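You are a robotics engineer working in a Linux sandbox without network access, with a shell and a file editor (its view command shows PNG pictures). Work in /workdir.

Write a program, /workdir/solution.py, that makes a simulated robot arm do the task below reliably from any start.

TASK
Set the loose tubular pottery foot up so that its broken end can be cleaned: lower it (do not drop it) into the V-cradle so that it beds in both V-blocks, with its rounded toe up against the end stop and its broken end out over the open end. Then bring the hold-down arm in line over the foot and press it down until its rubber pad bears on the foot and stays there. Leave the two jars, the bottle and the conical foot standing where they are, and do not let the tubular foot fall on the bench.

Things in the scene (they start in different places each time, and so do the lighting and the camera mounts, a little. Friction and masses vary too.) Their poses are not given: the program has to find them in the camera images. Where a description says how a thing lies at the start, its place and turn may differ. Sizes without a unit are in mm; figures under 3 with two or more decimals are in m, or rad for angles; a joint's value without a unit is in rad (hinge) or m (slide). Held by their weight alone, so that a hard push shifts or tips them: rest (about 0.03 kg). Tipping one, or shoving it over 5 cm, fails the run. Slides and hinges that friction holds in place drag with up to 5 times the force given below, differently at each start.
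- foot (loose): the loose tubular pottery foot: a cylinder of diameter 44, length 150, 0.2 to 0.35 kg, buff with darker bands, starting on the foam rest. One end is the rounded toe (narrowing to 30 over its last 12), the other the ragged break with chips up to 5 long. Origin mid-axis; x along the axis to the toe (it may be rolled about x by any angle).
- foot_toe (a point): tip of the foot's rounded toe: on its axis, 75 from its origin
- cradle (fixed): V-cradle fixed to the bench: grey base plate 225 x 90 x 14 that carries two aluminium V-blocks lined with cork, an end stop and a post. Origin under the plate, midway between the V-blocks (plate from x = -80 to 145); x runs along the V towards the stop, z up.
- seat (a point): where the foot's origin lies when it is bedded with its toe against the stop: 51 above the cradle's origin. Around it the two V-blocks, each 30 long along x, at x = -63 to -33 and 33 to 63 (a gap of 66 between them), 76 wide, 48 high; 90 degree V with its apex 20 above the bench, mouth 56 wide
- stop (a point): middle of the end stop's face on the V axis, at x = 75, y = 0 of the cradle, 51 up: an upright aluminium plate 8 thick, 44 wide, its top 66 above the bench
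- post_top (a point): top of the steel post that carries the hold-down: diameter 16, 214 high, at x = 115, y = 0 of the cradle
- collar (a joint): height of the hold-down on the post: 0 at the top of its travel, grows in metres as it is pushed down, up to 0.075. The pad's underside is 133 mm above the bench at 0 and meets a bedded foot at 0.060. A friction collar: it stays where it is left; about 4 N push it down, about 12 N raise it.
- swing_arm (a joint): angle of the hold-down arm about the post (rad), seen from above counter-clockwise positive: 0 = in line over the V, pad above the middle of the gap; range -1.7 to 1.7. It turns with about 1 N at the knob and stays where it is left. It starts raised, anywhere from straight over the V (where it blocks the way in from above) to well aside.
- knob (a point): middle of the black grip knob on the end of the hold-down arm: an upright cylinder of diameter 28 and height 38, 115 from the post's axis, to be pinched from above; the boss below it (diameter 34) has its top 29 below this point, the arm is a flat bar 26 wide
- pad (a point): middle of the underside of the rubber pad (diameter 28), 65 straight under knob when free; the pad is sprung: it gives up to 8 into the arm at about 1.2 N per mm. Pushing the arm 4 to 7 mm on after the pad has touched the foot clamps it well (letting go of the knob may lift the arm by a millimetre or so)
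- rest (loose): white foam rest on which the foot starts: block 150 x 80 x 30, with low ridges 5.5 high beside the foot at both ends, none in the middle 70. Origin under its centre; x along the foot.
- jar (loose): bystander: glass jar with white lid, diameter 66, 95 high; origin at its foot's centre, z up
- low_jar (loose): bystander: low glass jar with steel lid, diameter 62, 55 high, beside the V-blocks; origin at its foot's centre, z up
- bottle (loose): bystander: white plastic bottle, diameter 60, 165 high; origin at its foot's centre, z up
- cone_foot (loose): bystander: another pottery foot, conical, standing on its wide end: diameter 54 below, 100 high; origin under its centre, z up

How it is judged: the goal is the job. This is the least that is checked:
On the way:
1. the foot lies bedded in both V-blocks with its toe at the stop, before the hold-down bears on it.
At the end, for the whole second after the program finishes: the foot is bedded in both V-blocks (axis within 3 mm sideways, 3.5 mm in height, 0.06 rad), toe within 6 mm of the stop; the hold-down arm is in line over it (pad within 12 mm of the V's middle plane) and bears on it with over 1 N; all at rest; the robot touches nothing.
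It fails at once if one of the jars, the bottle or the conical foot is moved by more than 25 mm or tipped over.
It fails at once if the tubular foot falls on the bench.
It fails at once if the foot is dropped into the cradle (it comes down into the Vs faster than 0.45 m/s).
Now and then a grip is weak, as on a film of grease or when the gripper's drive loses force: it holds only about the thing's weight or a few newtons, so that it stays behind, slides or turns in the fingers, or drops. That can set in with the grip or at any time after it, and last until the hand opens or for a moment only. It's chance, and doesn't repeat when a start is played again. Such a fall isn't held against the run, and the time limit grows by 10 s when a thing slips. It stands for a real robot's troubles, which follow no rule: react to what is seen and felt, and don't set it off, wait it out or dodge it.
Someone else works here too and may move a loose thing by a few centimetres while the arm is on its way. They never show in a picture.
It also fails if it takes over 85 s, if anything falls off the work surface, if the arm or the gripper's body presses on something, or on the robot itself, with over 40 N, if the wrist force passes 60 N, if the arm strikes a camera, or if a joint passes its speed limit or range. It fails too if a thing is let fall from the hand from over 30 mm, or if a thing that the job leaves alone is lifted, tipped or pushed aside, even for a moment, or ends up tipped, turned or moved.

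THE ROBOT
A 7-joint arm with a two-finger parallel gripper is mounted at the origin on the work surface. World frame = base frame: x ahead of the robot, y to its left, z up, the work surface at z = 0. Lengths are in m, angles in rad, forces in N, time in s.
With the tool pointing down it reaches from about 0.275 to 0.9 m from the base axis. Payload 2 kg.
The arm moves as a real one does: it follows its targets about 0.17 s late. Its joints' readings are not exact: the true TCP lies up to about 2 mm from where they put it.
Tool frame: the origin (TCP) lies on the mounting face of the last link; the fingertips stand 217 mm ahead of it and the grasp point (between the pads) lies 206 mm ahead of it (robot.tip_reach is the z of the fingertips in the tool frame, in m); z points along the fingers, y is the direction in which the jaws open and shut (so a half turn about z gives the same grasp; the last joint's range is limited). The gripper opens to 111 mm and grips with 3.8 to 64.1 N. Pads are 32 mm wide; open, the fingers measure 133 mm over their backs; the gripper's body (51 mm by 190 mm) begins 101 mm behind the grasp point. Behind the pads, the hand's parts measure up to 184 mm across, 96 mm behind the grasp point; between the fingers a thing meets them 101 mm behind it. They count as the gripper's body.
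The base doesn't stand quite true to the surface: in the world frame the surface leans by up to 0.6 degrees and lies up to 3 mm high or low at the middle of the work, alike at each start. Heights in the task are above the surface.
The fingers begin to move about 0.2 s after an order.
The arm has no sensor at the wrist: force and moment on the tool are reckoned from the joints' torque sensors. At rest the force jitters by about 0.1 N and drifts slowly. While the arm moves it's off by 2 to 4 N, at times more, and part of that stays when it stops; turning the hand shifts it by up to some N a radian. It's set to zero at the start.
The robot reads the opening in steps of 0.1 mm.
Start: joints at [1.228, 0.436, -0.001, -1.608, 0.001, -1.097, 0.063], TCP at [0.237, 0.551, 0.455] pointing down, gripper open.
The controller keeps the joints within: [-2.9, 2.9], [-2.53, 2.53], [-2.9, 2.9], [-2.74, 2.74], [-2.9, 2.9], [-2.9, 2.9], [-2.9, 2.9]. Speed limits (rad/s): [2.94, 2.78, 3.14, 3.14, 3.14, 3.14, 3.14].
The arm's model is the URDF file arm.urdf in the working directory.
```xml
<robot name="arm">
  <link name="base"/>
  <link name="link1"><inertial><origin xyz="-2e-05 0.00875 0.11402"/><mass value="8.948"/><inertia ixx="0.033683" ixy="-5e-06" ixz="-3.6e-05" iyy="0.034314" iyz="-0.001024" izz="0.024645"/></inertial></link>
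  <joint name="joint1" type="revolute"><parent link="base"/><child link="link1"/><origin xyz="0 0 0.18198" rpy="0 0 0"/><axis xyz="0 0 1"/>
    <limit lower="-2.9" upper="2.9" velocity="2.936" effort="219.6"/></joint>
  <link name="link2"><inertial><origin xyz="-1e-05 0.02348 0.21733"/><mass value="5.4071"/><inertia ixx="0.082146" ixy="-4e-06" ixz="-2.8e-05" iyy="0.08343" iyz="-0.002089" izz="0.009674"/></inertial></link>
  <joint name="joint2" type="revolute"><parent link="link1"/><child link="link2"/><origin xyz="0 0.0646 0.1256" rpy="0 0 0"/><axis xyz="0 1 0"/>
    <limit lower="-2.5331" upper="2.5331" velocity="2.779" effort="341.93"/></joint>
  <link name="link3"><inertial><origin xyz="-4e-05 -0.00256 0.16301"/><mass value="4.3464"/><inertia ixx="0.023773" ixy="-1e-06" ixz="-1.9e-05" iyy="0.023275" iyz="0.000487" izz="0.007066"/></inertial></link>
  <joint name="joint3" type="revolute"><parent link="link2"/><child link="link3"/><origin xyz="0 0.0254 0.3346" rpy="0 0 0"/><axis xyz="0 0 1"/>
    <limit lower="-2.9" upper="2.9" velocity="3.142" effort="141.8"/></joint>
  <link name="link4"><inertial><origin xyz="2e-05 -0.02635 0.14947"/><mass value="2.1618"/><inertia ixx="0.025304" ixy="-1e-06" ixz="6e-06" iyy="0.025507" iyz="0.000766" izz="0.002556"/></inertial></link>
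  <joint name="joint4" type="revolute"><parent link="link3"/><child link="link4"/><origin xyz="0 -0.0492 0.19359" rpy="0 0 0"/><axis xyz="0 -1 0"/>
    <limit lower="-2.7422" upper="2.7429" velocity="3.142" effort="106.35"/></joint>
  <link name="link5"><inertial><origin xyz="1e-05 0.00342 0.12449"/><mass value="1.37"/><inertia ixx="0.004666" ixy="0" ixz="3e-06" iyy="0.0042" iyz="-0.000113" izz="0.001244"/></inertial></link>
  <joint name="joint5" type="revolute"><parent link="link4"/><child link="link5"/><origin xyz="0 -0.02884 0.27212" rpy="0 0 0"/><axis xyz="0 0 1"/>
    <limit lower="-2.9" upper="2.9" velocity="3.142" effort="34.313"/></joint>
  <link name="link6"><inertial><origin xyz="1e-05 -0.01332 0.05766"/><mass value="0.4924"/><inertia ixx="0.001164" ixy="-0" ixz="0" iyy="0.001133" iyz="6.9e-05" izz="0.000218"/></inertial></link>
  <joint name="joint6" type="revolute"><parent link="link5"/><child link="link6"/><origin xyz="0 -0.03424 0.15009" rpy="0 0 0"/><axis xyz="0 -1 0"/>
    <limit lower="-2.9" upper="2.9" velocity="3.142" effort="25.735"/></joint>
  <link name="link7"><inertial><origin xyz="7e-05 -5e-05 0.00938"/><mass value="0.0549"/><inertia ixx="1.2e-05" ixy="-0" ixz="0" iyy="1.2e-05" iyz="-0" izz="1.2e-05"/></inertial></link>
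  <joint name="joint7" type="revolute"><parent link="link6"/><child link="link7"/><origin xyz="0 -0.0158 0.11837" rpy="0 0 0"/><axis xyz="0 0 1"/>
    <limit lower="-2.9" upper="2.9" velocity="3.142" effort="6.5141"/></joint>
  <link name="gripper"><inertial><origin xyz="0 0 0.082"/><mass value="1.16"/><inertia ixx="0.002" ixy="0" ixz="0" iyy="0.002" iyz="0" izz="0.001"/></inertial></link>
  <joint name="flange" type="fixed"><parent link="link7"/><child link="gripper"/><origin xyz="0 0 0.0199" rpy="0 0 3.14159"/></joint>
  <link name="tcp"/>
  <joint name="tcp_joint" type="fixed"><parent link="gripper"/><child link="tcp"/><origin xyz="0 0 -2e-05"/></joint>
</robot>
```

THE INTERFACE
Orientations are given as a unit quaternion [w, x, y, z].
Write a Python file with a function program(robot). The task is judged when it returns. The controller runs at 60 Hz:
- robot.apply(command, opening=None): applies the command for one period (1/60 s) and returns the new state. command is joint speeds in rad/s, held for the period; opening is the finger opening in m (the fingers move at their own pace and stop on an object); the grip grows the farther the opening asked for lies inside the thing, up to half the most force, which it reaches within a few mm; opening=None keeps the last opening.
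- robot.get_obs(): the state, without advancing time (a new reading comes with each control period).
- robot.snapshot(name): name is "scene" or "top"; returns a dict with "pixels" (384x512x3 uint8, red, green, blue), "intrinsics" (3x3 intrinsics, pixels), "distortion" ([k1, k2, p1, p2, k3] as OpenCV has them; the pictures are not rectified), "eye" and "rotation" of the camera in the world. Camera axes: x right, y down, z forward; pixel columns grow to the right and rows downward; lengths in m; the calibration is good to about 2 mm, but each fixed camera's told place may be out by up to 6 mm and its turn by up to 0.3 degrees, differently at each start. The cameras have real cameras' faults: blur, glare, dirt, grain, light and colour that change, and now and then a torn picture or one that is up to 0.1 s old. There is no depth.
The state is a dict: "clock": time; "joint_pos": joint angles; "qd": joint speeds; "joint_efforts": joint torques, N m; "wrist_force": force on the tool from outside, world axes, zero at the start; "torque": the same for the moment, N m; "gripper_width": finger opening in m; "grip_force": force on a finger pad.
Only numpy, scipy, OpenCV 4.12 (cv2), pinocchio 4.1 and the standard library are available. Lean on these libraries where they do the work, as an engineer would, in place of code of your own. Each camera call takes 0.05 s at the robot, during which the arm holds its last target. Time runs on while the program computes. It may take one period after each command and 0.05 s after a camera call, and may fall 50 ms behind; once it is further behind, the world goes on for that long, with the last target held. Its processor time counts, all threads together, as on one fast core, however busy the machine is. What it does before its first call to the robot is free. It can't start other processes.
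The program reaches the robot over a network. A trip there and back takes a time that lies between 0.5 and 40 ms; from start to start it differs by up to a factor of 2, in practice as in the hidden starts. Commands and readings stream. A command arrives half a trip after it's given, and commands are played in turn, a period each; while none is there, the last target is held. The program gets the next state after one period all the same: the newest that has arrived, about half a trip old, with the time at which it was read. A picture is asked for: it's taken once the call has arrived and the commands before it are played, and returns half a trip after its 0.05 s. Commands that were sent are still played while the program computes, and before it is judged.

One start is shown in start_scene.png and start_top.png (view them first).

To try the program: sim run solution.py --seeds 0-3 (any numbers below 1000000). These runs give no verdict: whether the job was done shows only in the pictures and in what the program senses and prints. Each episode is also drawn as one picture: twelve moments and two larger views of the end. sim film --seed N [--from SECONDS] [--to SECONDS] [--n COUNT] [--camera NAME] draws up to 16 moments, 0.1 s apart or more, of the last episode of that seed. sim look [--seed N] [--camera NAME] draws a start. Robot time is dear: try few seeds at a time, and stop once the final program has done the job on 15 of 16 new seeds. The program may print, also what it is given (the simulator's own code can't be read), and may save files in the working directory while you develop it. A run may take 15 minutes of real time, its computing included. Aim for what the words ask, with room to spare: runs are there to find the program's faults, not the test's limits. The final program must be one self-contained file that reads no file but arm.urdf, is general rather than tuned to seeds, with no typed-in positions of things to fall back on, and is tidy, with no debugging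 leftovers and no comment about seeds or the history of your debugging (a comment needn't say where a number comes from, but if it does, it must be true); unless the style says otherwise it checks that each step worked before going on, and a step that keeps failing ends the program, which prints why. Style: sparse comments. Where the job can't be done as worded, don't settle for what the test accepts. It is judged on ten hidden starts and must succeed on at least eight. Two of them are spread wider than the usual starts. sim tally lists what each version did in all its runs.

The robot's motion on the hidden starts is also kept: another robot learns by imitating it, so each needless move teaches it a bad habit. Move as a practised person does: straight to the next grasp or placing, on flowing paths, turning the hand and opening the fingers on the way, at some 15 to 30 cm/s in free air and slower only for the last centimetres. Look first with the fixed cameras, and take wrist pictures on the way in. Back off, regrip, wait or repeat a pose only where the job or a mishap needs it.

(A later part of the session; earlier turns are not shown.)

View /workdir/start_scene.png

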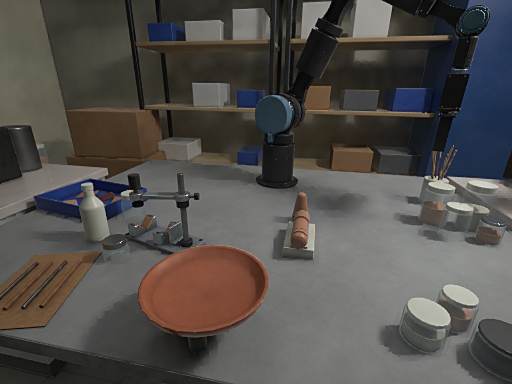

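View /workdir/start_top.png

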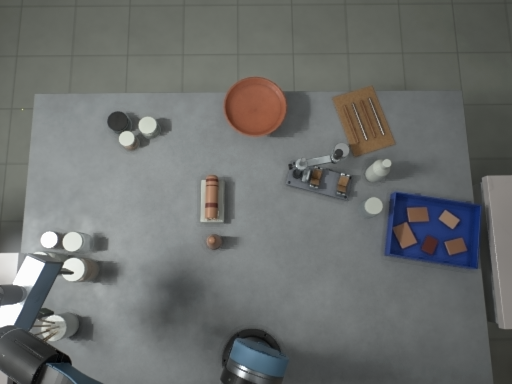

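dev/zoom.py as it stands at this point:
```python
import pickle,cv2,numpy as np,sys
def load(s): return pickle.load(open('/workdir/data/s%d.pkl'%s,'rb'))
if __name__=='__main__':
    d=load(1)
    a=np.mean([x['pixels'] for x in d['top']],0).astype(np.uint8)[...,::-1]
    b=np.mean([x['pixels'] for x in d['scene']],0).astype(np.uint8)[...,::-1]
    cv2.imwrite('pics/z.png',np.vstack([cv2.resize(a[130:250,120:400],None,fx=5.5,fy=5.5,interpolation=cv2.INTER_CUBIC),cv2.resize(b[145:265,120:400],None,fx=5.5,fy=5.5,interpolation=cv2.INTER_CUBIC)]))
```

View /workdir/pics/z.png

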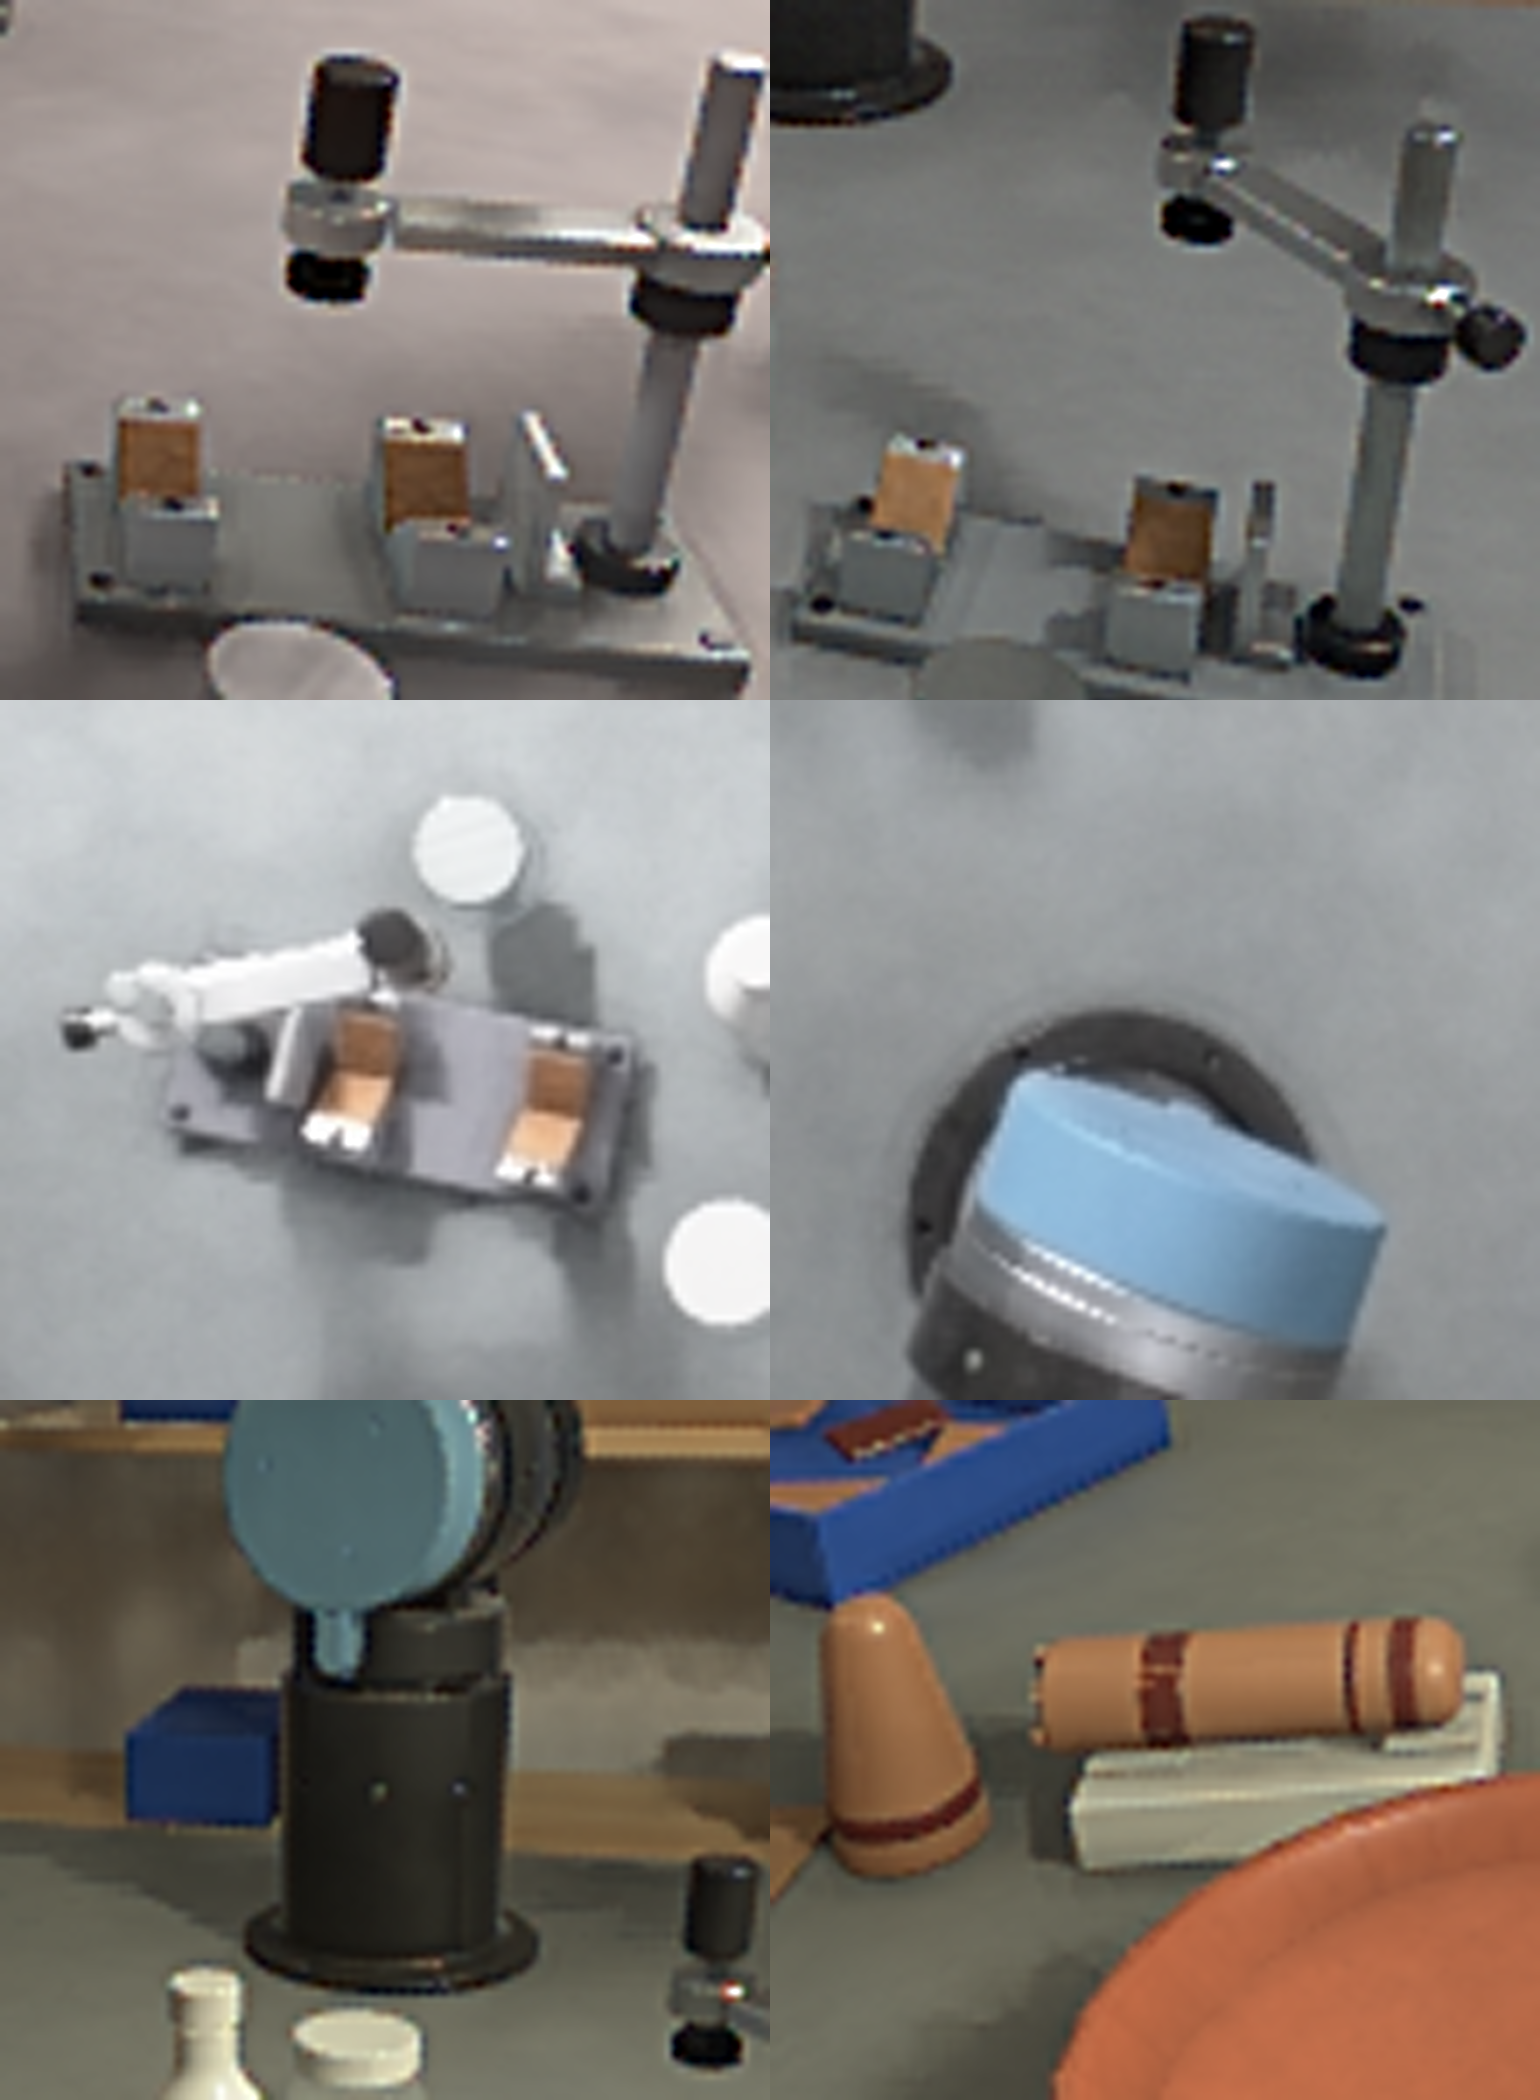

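```bash
cd /workdir; cat > dev/vis.py <<'E'
import numpy as np, cv2
from scipy.spatial.transform import Rotation

UP = np.array([0.0, 0.0, 1.0])
CAMERAS = ("top", "scene")
FOOT_R, FOOT_HALF = 0.022, 0.075
SEAT_Z, POST_X, ARM_LEN, KNOB_Z = 0.051, 0.115, 0.115, 0.198
REST_Z = 0.030 + FOOT_R
ORANGE, DARK = 0, 1

# Layout of the estimated state.
CAM = {"top": slice(0, 6), "scene": slice(6, 12)}
BENCH, CRADLE, SWING, COLLAR, FOOT = slice(12, 15), slice(15, 18), 18, 19, slice(20, 25)
DIM0 = dict(fl_r=.1, fl_lo=0., fl_hi=.012, col_r=.075, ring_r=.017, ring_lo=.137, pb_r=.017, pb_lo=.014, pb_hi=.026, pad_hi=.142,
            b0=-.035, b1=-.020, b2=.039, b3=.044, b4=.054, b5=.062, cork_x=.015, cork_y=.028, cork_z=.048, knob_r=.014, knob_hi=.217, knob_lo=.179, pad_r=.014, foot_r=.022, toe=.075, brk=-.075)
DN = list(DIM0)
N = 25 + len(DN)
def D(s): return dict(zip(DN, s[25:]))


def unit(v):
    return v / np.linalg.norm(v, axis=-1, keepdims=True)


def rot_z(a):
    c, s = np.cos(a), np.sin(a)
    return np.array([[c, -s, 0], [s, c, 0], [0, 0, 1]])


def rot_y(a):
    c, s = np.cos(a), np.sin(a)
    return np.array([[c, 0, s], [0, 1, 0], [-s, 0, c]])


def wrap(a):
    return (a + np.pi) % (2 * np.pi) - np.pi


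def bench_z(s, x, y):
    h, gx, gy = s[BENCH]
    return h + gx * (x - 0.55) + gy * y


def frame(s, body):
    if body == "base":
        return np.eye(3), np.zeros(3)
    if body == "foot":
        x, y, z, yaw, pitch = s[FOOT]
        return rot_z(yaw) @ rot_y(pitch), np.array([x, y, z + bench_z(s, x, y)])
    x, y, yaw = s[CRADLE]
    _, gx, gy = s[BENCH]
    R, p = np.array([[1, 0, -gx], [0, 1, -gy], [gx, gy, 1]]) @ rot_z(yaw), np.array([x, y, bench_z(s, x, y)])
    if body == "cradle":
        return R, p
    return R @ rot_z(s[SWING]), p + R @ [POST_X, 0, -s[COLLAR]]


class View:
    def __init__(self, name, shots):
        shot = shots[0]
        self.name, self.K, self.dist = name, np.asarray(shot["intrinsics"]), shot["distortion"]
        self.told_eye = np.asarray(shot["eye"])
        self.told_R = Rotation.from_quat(np.roll(shot["rotation"], -1)).as_matrix()
        pics = [k["pixels"] for k in shots]
        img = pics[0] if len(pics) < 3 else np.maximum(np.minimum(pics[0], pics[1]), np.minimum(np.maximum(pics[0], pics[1]), pics[2]))
        self.rgb = img
        img = cv2.GaussianBlur(img.astype(np.float32), (0, 0), 0.6)
        gx, gy = np.meshgrid(np.linspace(0.25, 0.7, 16), np.linspace(-0.4, 0.4, 24))
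        bench = sample(img, self.project(np.zeros(N), np.stack([gx, gy, 0 * gx], -1)))
        img /= np.median(bench.reshape(-1, 3), axis=0) + 1
        r, g, b = cv2.split(img)
        self.light = (r + g + b) / 3
        self.maps = {ORANGE: r - b, DARK: -self.light}
        self.orange = np.clip((r - b) / (self.light + 0.1) / 0.4, 0, 1)

    def eye(self, s):
        return self.told_eye + s[CAM[self.name]][:3]

    def project(self, s, pts):
        R = cv2.Rodrigues(s[CAM[self.name]][3:])[0] @ self.told_R
        c = (pts - self.eye(s)) @ R
        x, y = c[..., 0] / c[..., 2], c[..., 1] / c[..., 2]
        k1, k2, p1, p2, k3 = self.dist
        r2 = x * x + y * y
        k = 1 + r2 * (k1 + r2 * (k2 + r2 * k3))
        x, y = x * k + 2 * p1 * x * y + p2 * (r2 + 2 * x * x), y * k + 2 * p2 * x * y + p1 * (r2 + 2 * y * y)
        return np.stack([self.K[0, 0] * x + self.K[0, 2], self.K[1, 1] * y + self.K[1, 2]], -1)


def sample(img, uv):
    flat = uv.reshape(-1, uv.shape[-2], 2).astype(np.float32)
    out = [cv2.remap(img, flat[i:i + 30000], None, cv2.INTER_LINEAR, borderMode=cv2.BORDER_REPLICATE) for i in range(0, len(flat), 30000)]
    return np.concatenate(out).reshape(uv.shape[:-1] + img.shape[2:])


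def segment(a, b, out, n):
    a, b = np.array(a, float), np.array(b, float)
    t = (np.arange(n)[:, None] + 0.5) / n
    return np.stack([a + t * (b - a), np.tile(unit(b - a), (n, 1)), np.tile(out, (n, 1))], 1)


def arc(centre, axis, r, middle, half, n, out=None):
    a = np.linspace(-half, half, n)[:, None]
    side = np.cross(axis, middle)
    radial = np.cos(a) * middle + np.sin(a) * side
    return np.stack([centre + r * radial, np.cos(a) * side - np.sin(a) * middle, radial if out is None else np.tile(out, (n, 1))], 1)


def facing(centre, axis, eye):
    d = eye - centre
    return unit(d - (d @ axis) * axis)


def flanks(centre, axis, r, lo, hi, eye, n):
    d = eye - centre
    d = d - (d @ axis) * axis
    c = r / np.linalg.norm(d)
    near = unit(d)
    outs = [c * near + k * np.sqrt(1 - c * c) * np.cross(axis, near) for k in (-1, 1)]
    return [segment(centre + r * o + lo * axis, centre + r * o + hi * axis, o, n) for o in outs]


def outline(s, body, name, eye):
    d = D(s)
    o = np.zeros(3)
    E = []
    if body == "base":
        near = facing(o, UP, eye)
        if name == "top":
            E += [(DARK, 'fl', arc(d['fl_lo'] * UP, UP, d['fl_r'], unit(np.array([1., .6, 0])), 1.0, 40))]
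        else:
            E += [(DARK, 'fl', arc(d['fl_lo'] * UP, UP, d['fl_r'], near, 1.45, 30))]
            E += [(DARK, 'fl2', arc(d['fl_hi'] * UP, UP, d['fl_r'], k * np.cross(UP, near) * .94 - .34 * near, .25, 4)) for k in (-1, 1)]
            E += [(DARK, 'col', e) for e in flanks(o, UP, d['col_r'], 0.035, 0.10, eye, 8)]
    if body == "cradle":
        w, m, z = d['cork_x'], d['cork_y'], d['cork_z']
        for x in (-0.048, 0.048):
            for k in (-1, 1):
                hidden = name == "scene" and k * eye[1] > 0
                if not hidden:
                    E += [(ORANGE, 'ck', segment([x - w + .003, k * m, z], [x + w - .003, k * m, z], [0, k, 1] if name == "scene" else [0, k, 0], 6))]
                    for j in (-1, 1):
                        E += [(ORANGE, 'cs', segment([x + j * w, k * (m - .003), z - .003], [x + j * w, k * .006 if name == "scene" else 0, z - m + (.006 if name == "scene" else 0)], [j, 0, 0], 6))]
        if name == "scene":
            c = np.array([POST_X, 0, 0])
            E += [(DARK, 'pb', arc(c + d['pb_lo'] * UP, UP, d['pb_r'], facing(c, UP, eye), 1.3, 10))]
            E += [(DARK, 'pb', e) for e in flanks(c, UP, d['pb_r'], d['pb_lo'], d['pb_hi'], eye, 3)]
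    if body == "arm":
        c = np.array([-ARM_LEN, 0, 0])
        near = facing(c, UP, eye)
        E += [(DARK, 'kt', arc(c + d['knob_hi'] * UP, UP, d['knob_r'], -near, 1.5, 10))]
        if name == "scene":
            E += [(DARK, 'ks', e) for e in flanks(c, UP, d['knob_r'], .182, .214, eye, 8)]
            E += [(DARK, 'kb', arc(c + d['knob_lo'] * UP, UP, d['knob_r'], near, 1.0, 6))]
            E += [(DARK, 'pad', arc(c + .133 * UP, UP, d['pad_r'], near, 1.5, 10))]
            E += [(DARK, 'ring', arc(d['ring_lo'] * UP, UP, d['ring_r'], facing(o, UP, eye), 1.5, 10))]
            E += [(DARK, 'ring', e) for e in flanks(o, UP, d['ring_r'], d['ring_lo'], d['ring_lo'] + .008, eye, 3)]
    if body == "foot":
        X = np.array([1., 0, 0])
        near = facing(o, X, eye)
        E += [(ORANGE, 'fs', e) for e in flanks(o, X, d['foot_r'], -0.068, 0.060, eye, 24)]
        for i in (0, 1, 2, 5):
            E += [(DARK, 'b%d' % i, arc(d['b%d' % i] * X, X, FOOT_R, near, 0.8, 6, out=X if i % 2 else -X))]
        if abs(unit(eye)[0]) < 0.45:
            side = np.cross(X, near)
            E += [(ORANGE, 'toe', segment(d['toe'] * X - .008 * side, d['toe'] * X + .008 * side, X, 4))]
            E += [(ORANGE, 'brk', segment(d['brk'] * X - .014 * side, d['brk'] * X + .014 * side, -X, 4))]
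    return E


def world_edges(s, view, bodies, eyes):
    pts, ch, tag = [], [], []
    for b in bodies:
        R, p = frame(s, b)
        for c, t, e in outline(s, b, view.name, eyes[b]):
            e = e @ R.T
            e[:, 0] += p
            pts.append(e); ch += [c] * len(e); tag += [t] * len(e)
    return np.concatenate(pts), np.array(ch), np.array(tag)


def match(s, view, e, ch, reach):
    uv, ut, uo = (view.project(s, e[:, 0] + 1e-3 * d) for d in (0, e[:, 1], e[:, 2]))
    t = unit(ut - uv)
    n = np.stack([t[:, 1], -t[:, 0]], 1)
    n *= np.sign(np.sum(n * (uo - uv), 1))[:, None]
    steps = np.arange(-reach - 1.5, reach + 1.6, 0.5)
    line = uv[:, None] + steps[:, None] * n[:, None]
    prof = np.where(ch[:, None] == ORANGE, sample(view.maps[ORANGE], line), sample(view.maps[DARK], line))
    g = (prof[:, :-4] - prof[:, 4:]) / (sample(view.light, line).mean(1, keepdims=True) + 0.1)
    at = steps[2:-2]
    peak = (g[:, 1:-1] >= g[:, :-2]) & (g[:, 1:-1] > g[:, 2:])
    i = np.argmax(np.where(peak, g[:, 1:-1] * np.exp(-0.5 * (at[1:-1] / reach) ** 2), -1), 1)
    k = np.arange(len(i))
    a, b, c = g[k, i], g[k, i + 1], g[k, i + 2]
    ok = peak[k, i] & (b > 0.1)
    off = at[i + 1] + 0.25 * np.clip((a - c) / np.minimum(a - 2 * b + c, -1e-6), -1, 1)
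    return uv, n, off, ok * np.clip(b / 0.3, 0, 1)


def refine(s0, cov, views, bodies, reaches, free, start=None):
    s = (s0 if start is None else start).copy()
    info = np.linalg.inv(cov)
    for reach in reaches:
        H, g = info.copy(), info @ (s0 - s)
        dbg = []
        for v in views:
            eyes = {b: frame(s, b)[0].T @ (v.eye(s) - frame(s, b)[1]) for b in bodies}
            e, ch, tag = world_edges(s, v, bodies, eyes)
            uv, n, off, w = match(s, v, e, ch, reach)
            J = np.zeros((len(uv), N))
            for i in free:
                s2 = s.copy(); s2[i] += 1e-5
                e2 = e if i < 12 else world_edges(s2, v, bodies, eyes)[0]
                J[:, i] = np.sum((v.project(s2, e2[:, 0]) - uv) * n, 1) / 1e-5
            w = w / (1 + (off / (0.3 * reach)) ** 2) / 0.7 ** 2
            H += J.T @ (w[:, None] * J); g += J.T @ (w * off)
            dbg.append((v, uv, n, off, w, tag))
        s += np.linalg.solve(H, g)
    return s, np.linalg.inv(H), dbg


def place(local, poses):
    c, sn = np.cos(poses[:, 3:4]), np.sin(poses[:, 3:4])
    x, y, z = local[..., 0], local[..., 1], local[..., 2]
    return np.stack([poses[:, 0:1] + c * x - sn * y, poses[:, 1:2] + sn * x + c * y, poses[:, 2:3] + z + 0 * x], -1)


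def foot_score(s, view, poses):
    p = poses[:, None, :3]
    ax = np.stack([np.cos(poses[:, 3]), np.sin(poses[:, 3]), 0 * poses[:, 3]], -1)[:, None]
    side = unit(np.cross(ax, view.eye(s) - p))
    near = np.cross(side, ax)
    x = np.linspace(-0.064, 0.064, 6)[:, None]
    inside = sample(view.orange, view.project(s, np.concatenate([p + x * ax + k * side for k in (-0.013, 0.013)], 1)))
    outside = sample(view.orange, view.project(s, np.concatenate([p + x * ax + k * side for k in (-0.032, 0.032)], 1)))
    x = np.array([-0.028, 0.057, -0.048, -0.008, 0.027])[:, None]
    L = sample(view.light, view.project(s, p + x * ax + FOOT_R * near))
    bands = np.clip(1 - L[:, :2] / (L[:, 2:].mean(1, keepdims=True) + 0.05), -0.3, 0.4) @ [0.8, 0.4]
    return inside.mean(1) - outside.mean(1) + bands * inside.mean(1)


def grid(*axes):
    return np.stack(np.meshgrid(*axes, indexing="ij"), -1).reshape(-1, len(axes))


def orange_spots(s, view, z, step):
    pts = grid(np.arange(0.25, 0.9, step), np.arange(-0.6, 0.6, step), [z])
    return pts[sample(view.orange, view.project(s, pts[:, None]))[:, 0] > 0.5]


def with_yaws(pts, n):
    return np.column_stack([np.repeat(pts, n, 0), np.tile(np.arange(n) * 2 * np.pi / n, len(pts))])


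def cork_score(s, view, poses):
    ins = grid([-0.056, -0.040, 0.040, 0.056], [-0.02, -0.007, 0.007, 0.02], [0.035])
    outs = np.vstack([grid([-0.074, -0.022, 0.022, 0.074], [-0.015, 0.015], [0.035]), grid([-0.048, 0.048], [-0.04, 0.04], [0.045]), grid([0.], [-0.03, 0, 0.03], [0.02])])
    o = sample(view.orange, view.project(s, place(np.vstack([ins, outs]), poses)))
    return o[:, :len(ins)].mean(1) - 1.5 * o[:, len(ins):].mean(1)


def dark_score(s, view, pts, r):
    side = unit(np.cross(view.eye(s) - pts, UP))
    L = sample(view.light, view.project(s, pts[:, None] + np.array([-r - .008, -r / 2, r / 2, r + .008])[:, None] * side[:, None]))
    return np.clip(1 - (L[:, 1] + L[:, 2]) / (2 * np.minimum(L[:, 0], L[:, 3]) + 0.05), 0, 0.6)
E
cat > dev/t1.py <<'E'
import sys,time; sys.path.insert(0,'dev')
from zoom import *
from vis import *
def prior():
    s=np.zeros(N); s[25:]=list(DIM0.values())
    sd=np.r_[[.003]*3,[.0026]*3,[.003]*3,[.0026]*3,.002,.005,.005,1,1,1,1,.003,1,1,.001,1,.005,[.01]*len(DN)]
    return s,np.diag(sd**2)
def coarse(s,V):
    top,sc=V
    P=with_yaws(orange_spots(s,top,REST_Z,.008),48)
    f=foot_score(s,top,P); k=np.argsort(-f)[:200]; f2=f[k]+.5*foot_score(s,sc,P[k]); b=P[k[np.argmax(f2)]]
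    P=b+grid(np.arange(-.008,.0081,.002),np.arange(-.008,.0081,.002),[0],np.arange(-.12,.121,.03)); f=foot_score(s,top,P); b=P[np.argmax(f)]
    s[FOOT]=[*b,0]
    P=with_yaws(orange_spots(s,top,.035,.008),48); P[:,2]=0; P[:,:3]=place(np.array([[.048,0,0]]),P)[:,0]
    c=cork_score(s,top,P); b=P[np.argmax(c)]
    P=b+grid(np.arange(-.009,.0091,.003),np.arange(-.009,.0091,.003),[0],np.arange(-.2,.21,.04)); c=cork_score(s,top,P)
    P=np.vstack([P,P+[0,0,0,np.pi]]); c=np.r_[c,c]
    ring=dark_score(s,sc,place(np.array([[POST_X,0,.14]]),P)[:,0],.017)+dark_score(s,sc,place(np.array([[POST_X,0,.02]]),P)[:,0],.017)
    k=np.argsort(-(c+.3*ring))[:40]; P=P[k]; c=(c+.3*ring)[k]
    sw=np.arange(-1.7,1.71,.04)
    loc=np.stack([POST_X-ARM_LEN*np.cos(sw),-ARM_LEN*np.sin(sw),0*sw],1)
    K=place(loc,P).reshape(-1,3)
    a=(dark_score(s,sc,K+UP*.19,.014)+dark_score(s,sc,K+UP*.208,.014)+dark_score(s,sc,K+UP*.137,.014)+dark_score(s,top,K+UP*.21,.014)).reshape(len(P),-1)
    i,j=np.unravel_index(np.argmax(c[:,None]+.3*a),a.shape)
    s[CRADLE]=P[i,[0,1,3]]; s[SWING]=sw[j]
    return f.max(),c[i],a[i,j]
def draw(dbg,s,f=4):
    out=[]
    for v,uv,n,off,w,tag in dbg:
        im=cv2.resize(np.clip(v.rgb[...,::-1]*(140/np.median(v.rgb[150:300])),0,255).astype(np.uint8),None,fx=f,fy=f,interpolation=cv2.INTER_CUBIC)
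        for p,k in zip(uv,w): cv2.circle(im,tuple(np.int32((p+.5)*f)),1,(0,255,0) if k>.7 else (255,0,255),-1)
        for b,hw in(('cradle',55),('foot',35),('base',35)):
            p=frame(s,b)[1]+(frame(s,b)[0]@[.04,0,.1] if b=='cradle' else 0); c=np.int32(v.project(s,p)*f)
            out.append(cv2.getRectSubPix(im,(hw*2*f,100*f),(float(c[0]),float(c[1]))))
    return np.hstack(out)
if __name__=='__main__':
  ims=[]; dims=None
  for rep in range(2):
   for sd in range(24):
    d=load(sd); t=time.time(); V=[View(c,d[c]) for c in CAMERAS]; s,C=prior()
    if dims is not None: s[25:]=dims[0]; C[25:,25:]=dims[1]+np.eye(len(DN))*(1e-4**2)
    s0=s.copy()
    if sd or rep: s,_,_=refine(s0,C,V,['base'],[6,4,3],range(12))
    q=coarse(s,V); t1=time.time()-t
    s0[15:25]=s[15:25]
    s,_,dbg=refine(s0,C,V,['base','cradle','arm','foot'],[5,4,3],range(25),s)
    s,C,dbg=refine(s0,C,V,['base','cradle','arm','foot'],[3,2,2],range(N),s)
    dims=(s[25:],C[25:,25:])
    if rep: print(sd,np.round(q,2),'%.2f'%t1,'cam',np.round(s[:12]*1e3).astype(int),'bench',np.round(s[BENCH]*1e3,1),'cr',np.round(s[15:20],3),'foot',np.round(s[FOOT],3)); ims.append(draw(dbg,s,2))
   print({k:round(v*1e3,1) for k,v in D(s).items()})
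  print(np.round(np.sqrt(np.diag(C))*1e3,1))
  for i in range(3): cv2.imwrite('pics/f%d.png'%i,cv2.resize(np.vstack(ims[i*8:i*8+8]),None,fx=1.25,fy=1.25))
E
OMP_NUM_THREADS=1 python3 dev/t1.py 2>&1 | sed 's/np.float64//g'
```

```text
{'fl_r': (98.8), 'fl_lo': (-1.8), 'fl_hi': (6.5), 'col_r': (71.1), 'ring_r': (15.1), 'ring_lo': (130.2), 'pb_r': (16.7), 'pb_lo': (15.9), 'pb_hi': (26.0), 'pad_hi': (142.0), 'b0': (-36.0), 'b1': (-20.9), 'b2': (35.7), 'b3': (44.0), 'b4': (54.0), 'b5': (63.5), 'cork_x': (15.0), 'cork_y': (26.8), 'cork_z': (47.0), 'knob_r': (12.9), 'knob_hi': (211.9), 'knob_lo': (177.4), 'pad_r': (14.4), 'foot_r': (20.5), 'toe': (79.2), 'brk': (-74.6)}
0 [1.24 1.   1.37] 0.25 cam [-2 -1 -1 -1  2  0  3  0 -3  0 -4  1] bench [-0.3  0.2  0.1] cr [ 0.565 -0.101  7.565  0.18   0.011] foot [6.320e-01 2.190e-01 5.300e-02 2.211e+00 1.000e-03]
1 [1.31 0.73 0.6 ] 0.26 cam [ 1 -4 -1 -5 -2  2  0  0  1  0  3 -1] bench [1.8 2.  1.3] cr [ 3.950e-01 -5.650e-01  4.198e+00 -1.318e+00  4.000e-03] foot [ 0.615 -0.139  0.053  1.661  0.002]
2 [1.31 1.34 2.  ] 0.28 cam [-3 -1 -2 -1  4  1  3 -2  2 -1  1  1] bench [-0.8  3.  -1.7] cr [ 0.536 -0.099  7.61  -0.942 -0.   ] foot [ 0.567  0.235  0.052  0.319 -0.001]
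3 [1.29 1.04 1.84] 0.33 cam [-1  2  0  2  1  1  1 -1  2  3  0 -1] bench [-0.9 -0.8 -7.6] cr [ 0.476  0.262  1.618 -0.477  0.011] foot [ 0.479 -0.134  0.052  0.621  0.001]
4 [1.3  0.71 0.57] 0.26 cam [ 1  0  2 -1 -1  4  0 -2 -4  1 -3 -2] bench [-0.1  1.6 -2.3] cr [ 0.391 -0.566  7.316 -1.061 -0.   ] foot [ 0.578  0.131  0.052  0.659 -0.   ]
5 [1.24 1.23 2.22] 0.26 cam [ 0  0  3 -1  0  3 -2 -1 -3  3 -1 -2] bench [ 0.1  1.3 -7.3] cr [ 0.617  0.135  1.446  0.225 -0.003] foot [ 5.690e-01 -2.450e-01  5.300e-02  5.975e+00 -1.000e-03]
6 [1.39 0.96 2.18] 0.31 cam [ 0  1  0  2  0  1 -1  1 -1  1  0 -2] bench [ 0.8 -0.4 -4.6] cr [ 0.631 -0.203  1.506 -0.057  0.006] foot [ 5.360e-01  1.390e-01  5.200e-02  1.212e+00 -1.000e-03]
7 [1.36 0.78 0.42] 0.28 cam [ 0  0  0  2  0 -5  1  1 -2  0 -1  4] bench [0.9 0.4 0.5] cr [ 3.900e-01 -5.640e-01  7.339e+00  8.100e-01  3.000e-03] foot [ 5.000e-01 -1.050e-01  5.200e-02  2.509e+00  1.000e-03]
8 [1.05 1.03 2.25] 0.30 cam [-1  1  0  1  1 -1 -1  0  2  2  2  1] bench [-1.2  1.4 -6.5] cr [ 6.060e-01 -1.960e-01  8.026e+00 -1.000e-02  5.000e-03] foot [0.543 0.077 0.052 0.835 0.   ]
9 [1.05 1.06 2.01] 0.24 cam [-3 -1 -1 -1  3  2  2 -2 -1  0  1  0] bench [ 1.1  6.  -4. ] cr [ 4.830e-01  3.170e-01  8.029e+00 -5.510e-01 -1.000e-03] foot [ 0.66  -0.25   0.053  2.629 -0.   ]
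10 [1.31 1.25 1.33] 0.25 cam [-1  0  0 -1  0  1  0 -3  0  0  1  1] bench [ 0.4  0.6 -0.2] cr [ 0.494 -0.258  1.363 -1.057  0.013] foot [5.860e-01 1.300e-01 5.300e-02 2.397e+00 1.000e-03]
11 [0.66 0.58 0.72] 0.19 cam [ 2  0  3 -1 -3 -2 -2  3 -3  1 -1 -1] bench [-0.3  3.1  3.8] cr [ 4.330e-01 -5.620e-01  5.845e+00  1.673e+00  5.000e-03] foot [ 0.814 -0.352  0.052  0.292  0.   ]
12 [1.37 1.22 2.  ] 0.26 cam [ 0 -2  1 -3  1  1 -1 -2  3  2  3  1] bench [ 0.2  1.2 -7.3] cr [4.420e-01 2.780e-01 7.667e+00 4.170e-01 2.000e-03] foot [ 0.484 -0.24   0.052  0.201  0.   ]
13 [1.35 1.06 2.11] 0.38 cam [-2 -1  0 -1  2  0  3 -1  0  2  1  2] bench [ 1.3  3.6 -6.8] cr [ 0.601  0.164  7.709 -0.887 -0.   ] foot [ 5.970e-01 -1.640e-01  5.300e-02  5.758e+00 -2.000e-03]
14 [1.42 1.1  2.4 ] 0.25 cam [ 1 -1 -1 -2 -1 -1  1  0  0  1  1  1] bench [ 0.7  5.3 -3.6] cr [ 4.890e-01  2.650e-01  8.075e+00  7.260e-01 -2.000e-03] foot [ 6.410e-01 -8.700e-02  5.300e-02  2.382e+00  1.000e-03]
15 [1.39 1.13 1.14] 0.27 cam [ 0 -2 -1 -2  0  1  2 -1  2  0  1  1] bench [ 0.1 -0.6 -2. ] cr [ 0.514 -0.234  1.296 -0.811  0.016] foot [ 0.52   0.133  0.052  0.719 -0.001]
16 [1.37 1.09 1.02] 0.35 cam [ 1  2  0  2 -1  1  0 -3  3  1  2  1] bench [-1.1  2.9 -6.7] cr [ 0.598  0.13   1.48  -1.227  0.01 ] foot [ 6.320e-01 -2.820e-01  5.300e-02  3.122e+00  1.000e-03]
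17 [1.36 0.97 1.2 ] 0.28 cam [ 2 -3  1 -2 -3  0 -1  1  1  1  1 -1] bench [ 0.2 -1.3 -3.6] cr [ 0.581 -0.253  7.772 -0.606  0.017] foot [4.870e-01 2.030e-01 5.200e-02 2.188e+00 1.000e-03]
18 [1.21 0.98 1.42] 0.26 cam [-1 -1  1 -2  1 -1 -1 -2  2  2  3  3] bench [-0.4  5.7 -7. ] cr [ 0.509  0.162  7.602 -0.504  0.01 ] foot [ 6.470e-01 -2.210e-01  5.300e-02  1.933e+00  1.000e-03]
19 [1.35 0.76 0.44] 0.36 cam [-2 -2  0 -2  2 -1  0  0 -3  1 -1  1] bench [ 1.3  3.7 -0.3] cr [ 3.950e-01 -5.620e-01  7.315e+00 -1.446e+00  4.000e-03] foot [ 0.625 -0.142  0.052  1.892  0.003]
20 [1.37 1.26 2.16] 0.23 cam [ 1  2  0  2 -1 -3  0  2 -1  2  1  1] bench [ 0.6  3.5 -5.4] cr [ 4.980e-01  1.720e-01  1.581e+00 -1.065e+00 -1.000e-03] foot [ 0.587 -0.144  0.053  3.541 -0.   ]
21 [1.38 1.25 2.16] 0.27 cam [-2 -3 -2 -3  3  0  2  1 -1  0 -1  0] bench [ 0.8  0.9 -3.3] cr [ 0.503 -0.254  7.611  0.405  0.   ] foot [ 0.568  0.22   0.053  0.12  -0.001]
22 [1.36 1.   1.75] 0.38 cam [ 0  1 -1  0  0  1  2 -3  0  1 -2  1] bench [-1.2  0.1 -5.9] cr [ 0.571  0.247  1.662 -0.038  0.01 ] foot [ 6.040e-01 -1.250e-01  5.300e-02  3.089e+00  1.000e-03]
23 [1.33 1.15 1.83] 0.29 cam [ 0  1 -1  1  0  3  4 -3  1  0 -1  1] bench [-0.6  1.2 -4. ] cr [ 0.558 -0.129  1.347  0.725  0.006] foot [ 0.48   0.209  0.053  0.819 -0.   ]
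{'fl_r': (98.8), 'fl_lo': (-1.8), 'fl_hi': (6.5), 'col_r': (71.1), 'ring_r': (15.1), 'ring_lo': (130.2), 'pb_r': (16.6), 'pb_lo': (15.9), 'pb_hi': (26.0), 'pad_hi': (142.0), 'b0': (-35.7), 'b1': (-20.7), 'b2': (36.0), 'b3': (44.0), 'b4': (54.0), 'b5': (63.7), 'cork_x': (15.0), 'cork_y': (26.8), 'cork_z': (47.1), 'knob_r': (12.9), 'knob_hi': (212.0), 'knob_lo': (177.4), 'pad_r': (14.4), 'foot_r': (20.5), 'toe': (79.5), 'brk': (-74.4)}
[ 2.4  2.4  2.4  1.6  1.6  1.8  1.9  1.9  2.   2.2  1.7  1.6  1.1  4.6
  3.1  1.1  1.   6.9 34.   1.7  3.   3.1  0.8  9.1  4.5  0.3  0.5  0.6
  0.3  0.2  0.4  0.3  0.5 10.  10.   4.1  4.1  4.1 10.  10.   4.1  0.2
  0.2  0.4  0.2  0.4  0.4  0.4  0.2  4.1  4.1]
```

View /workdir/pics/f1.png

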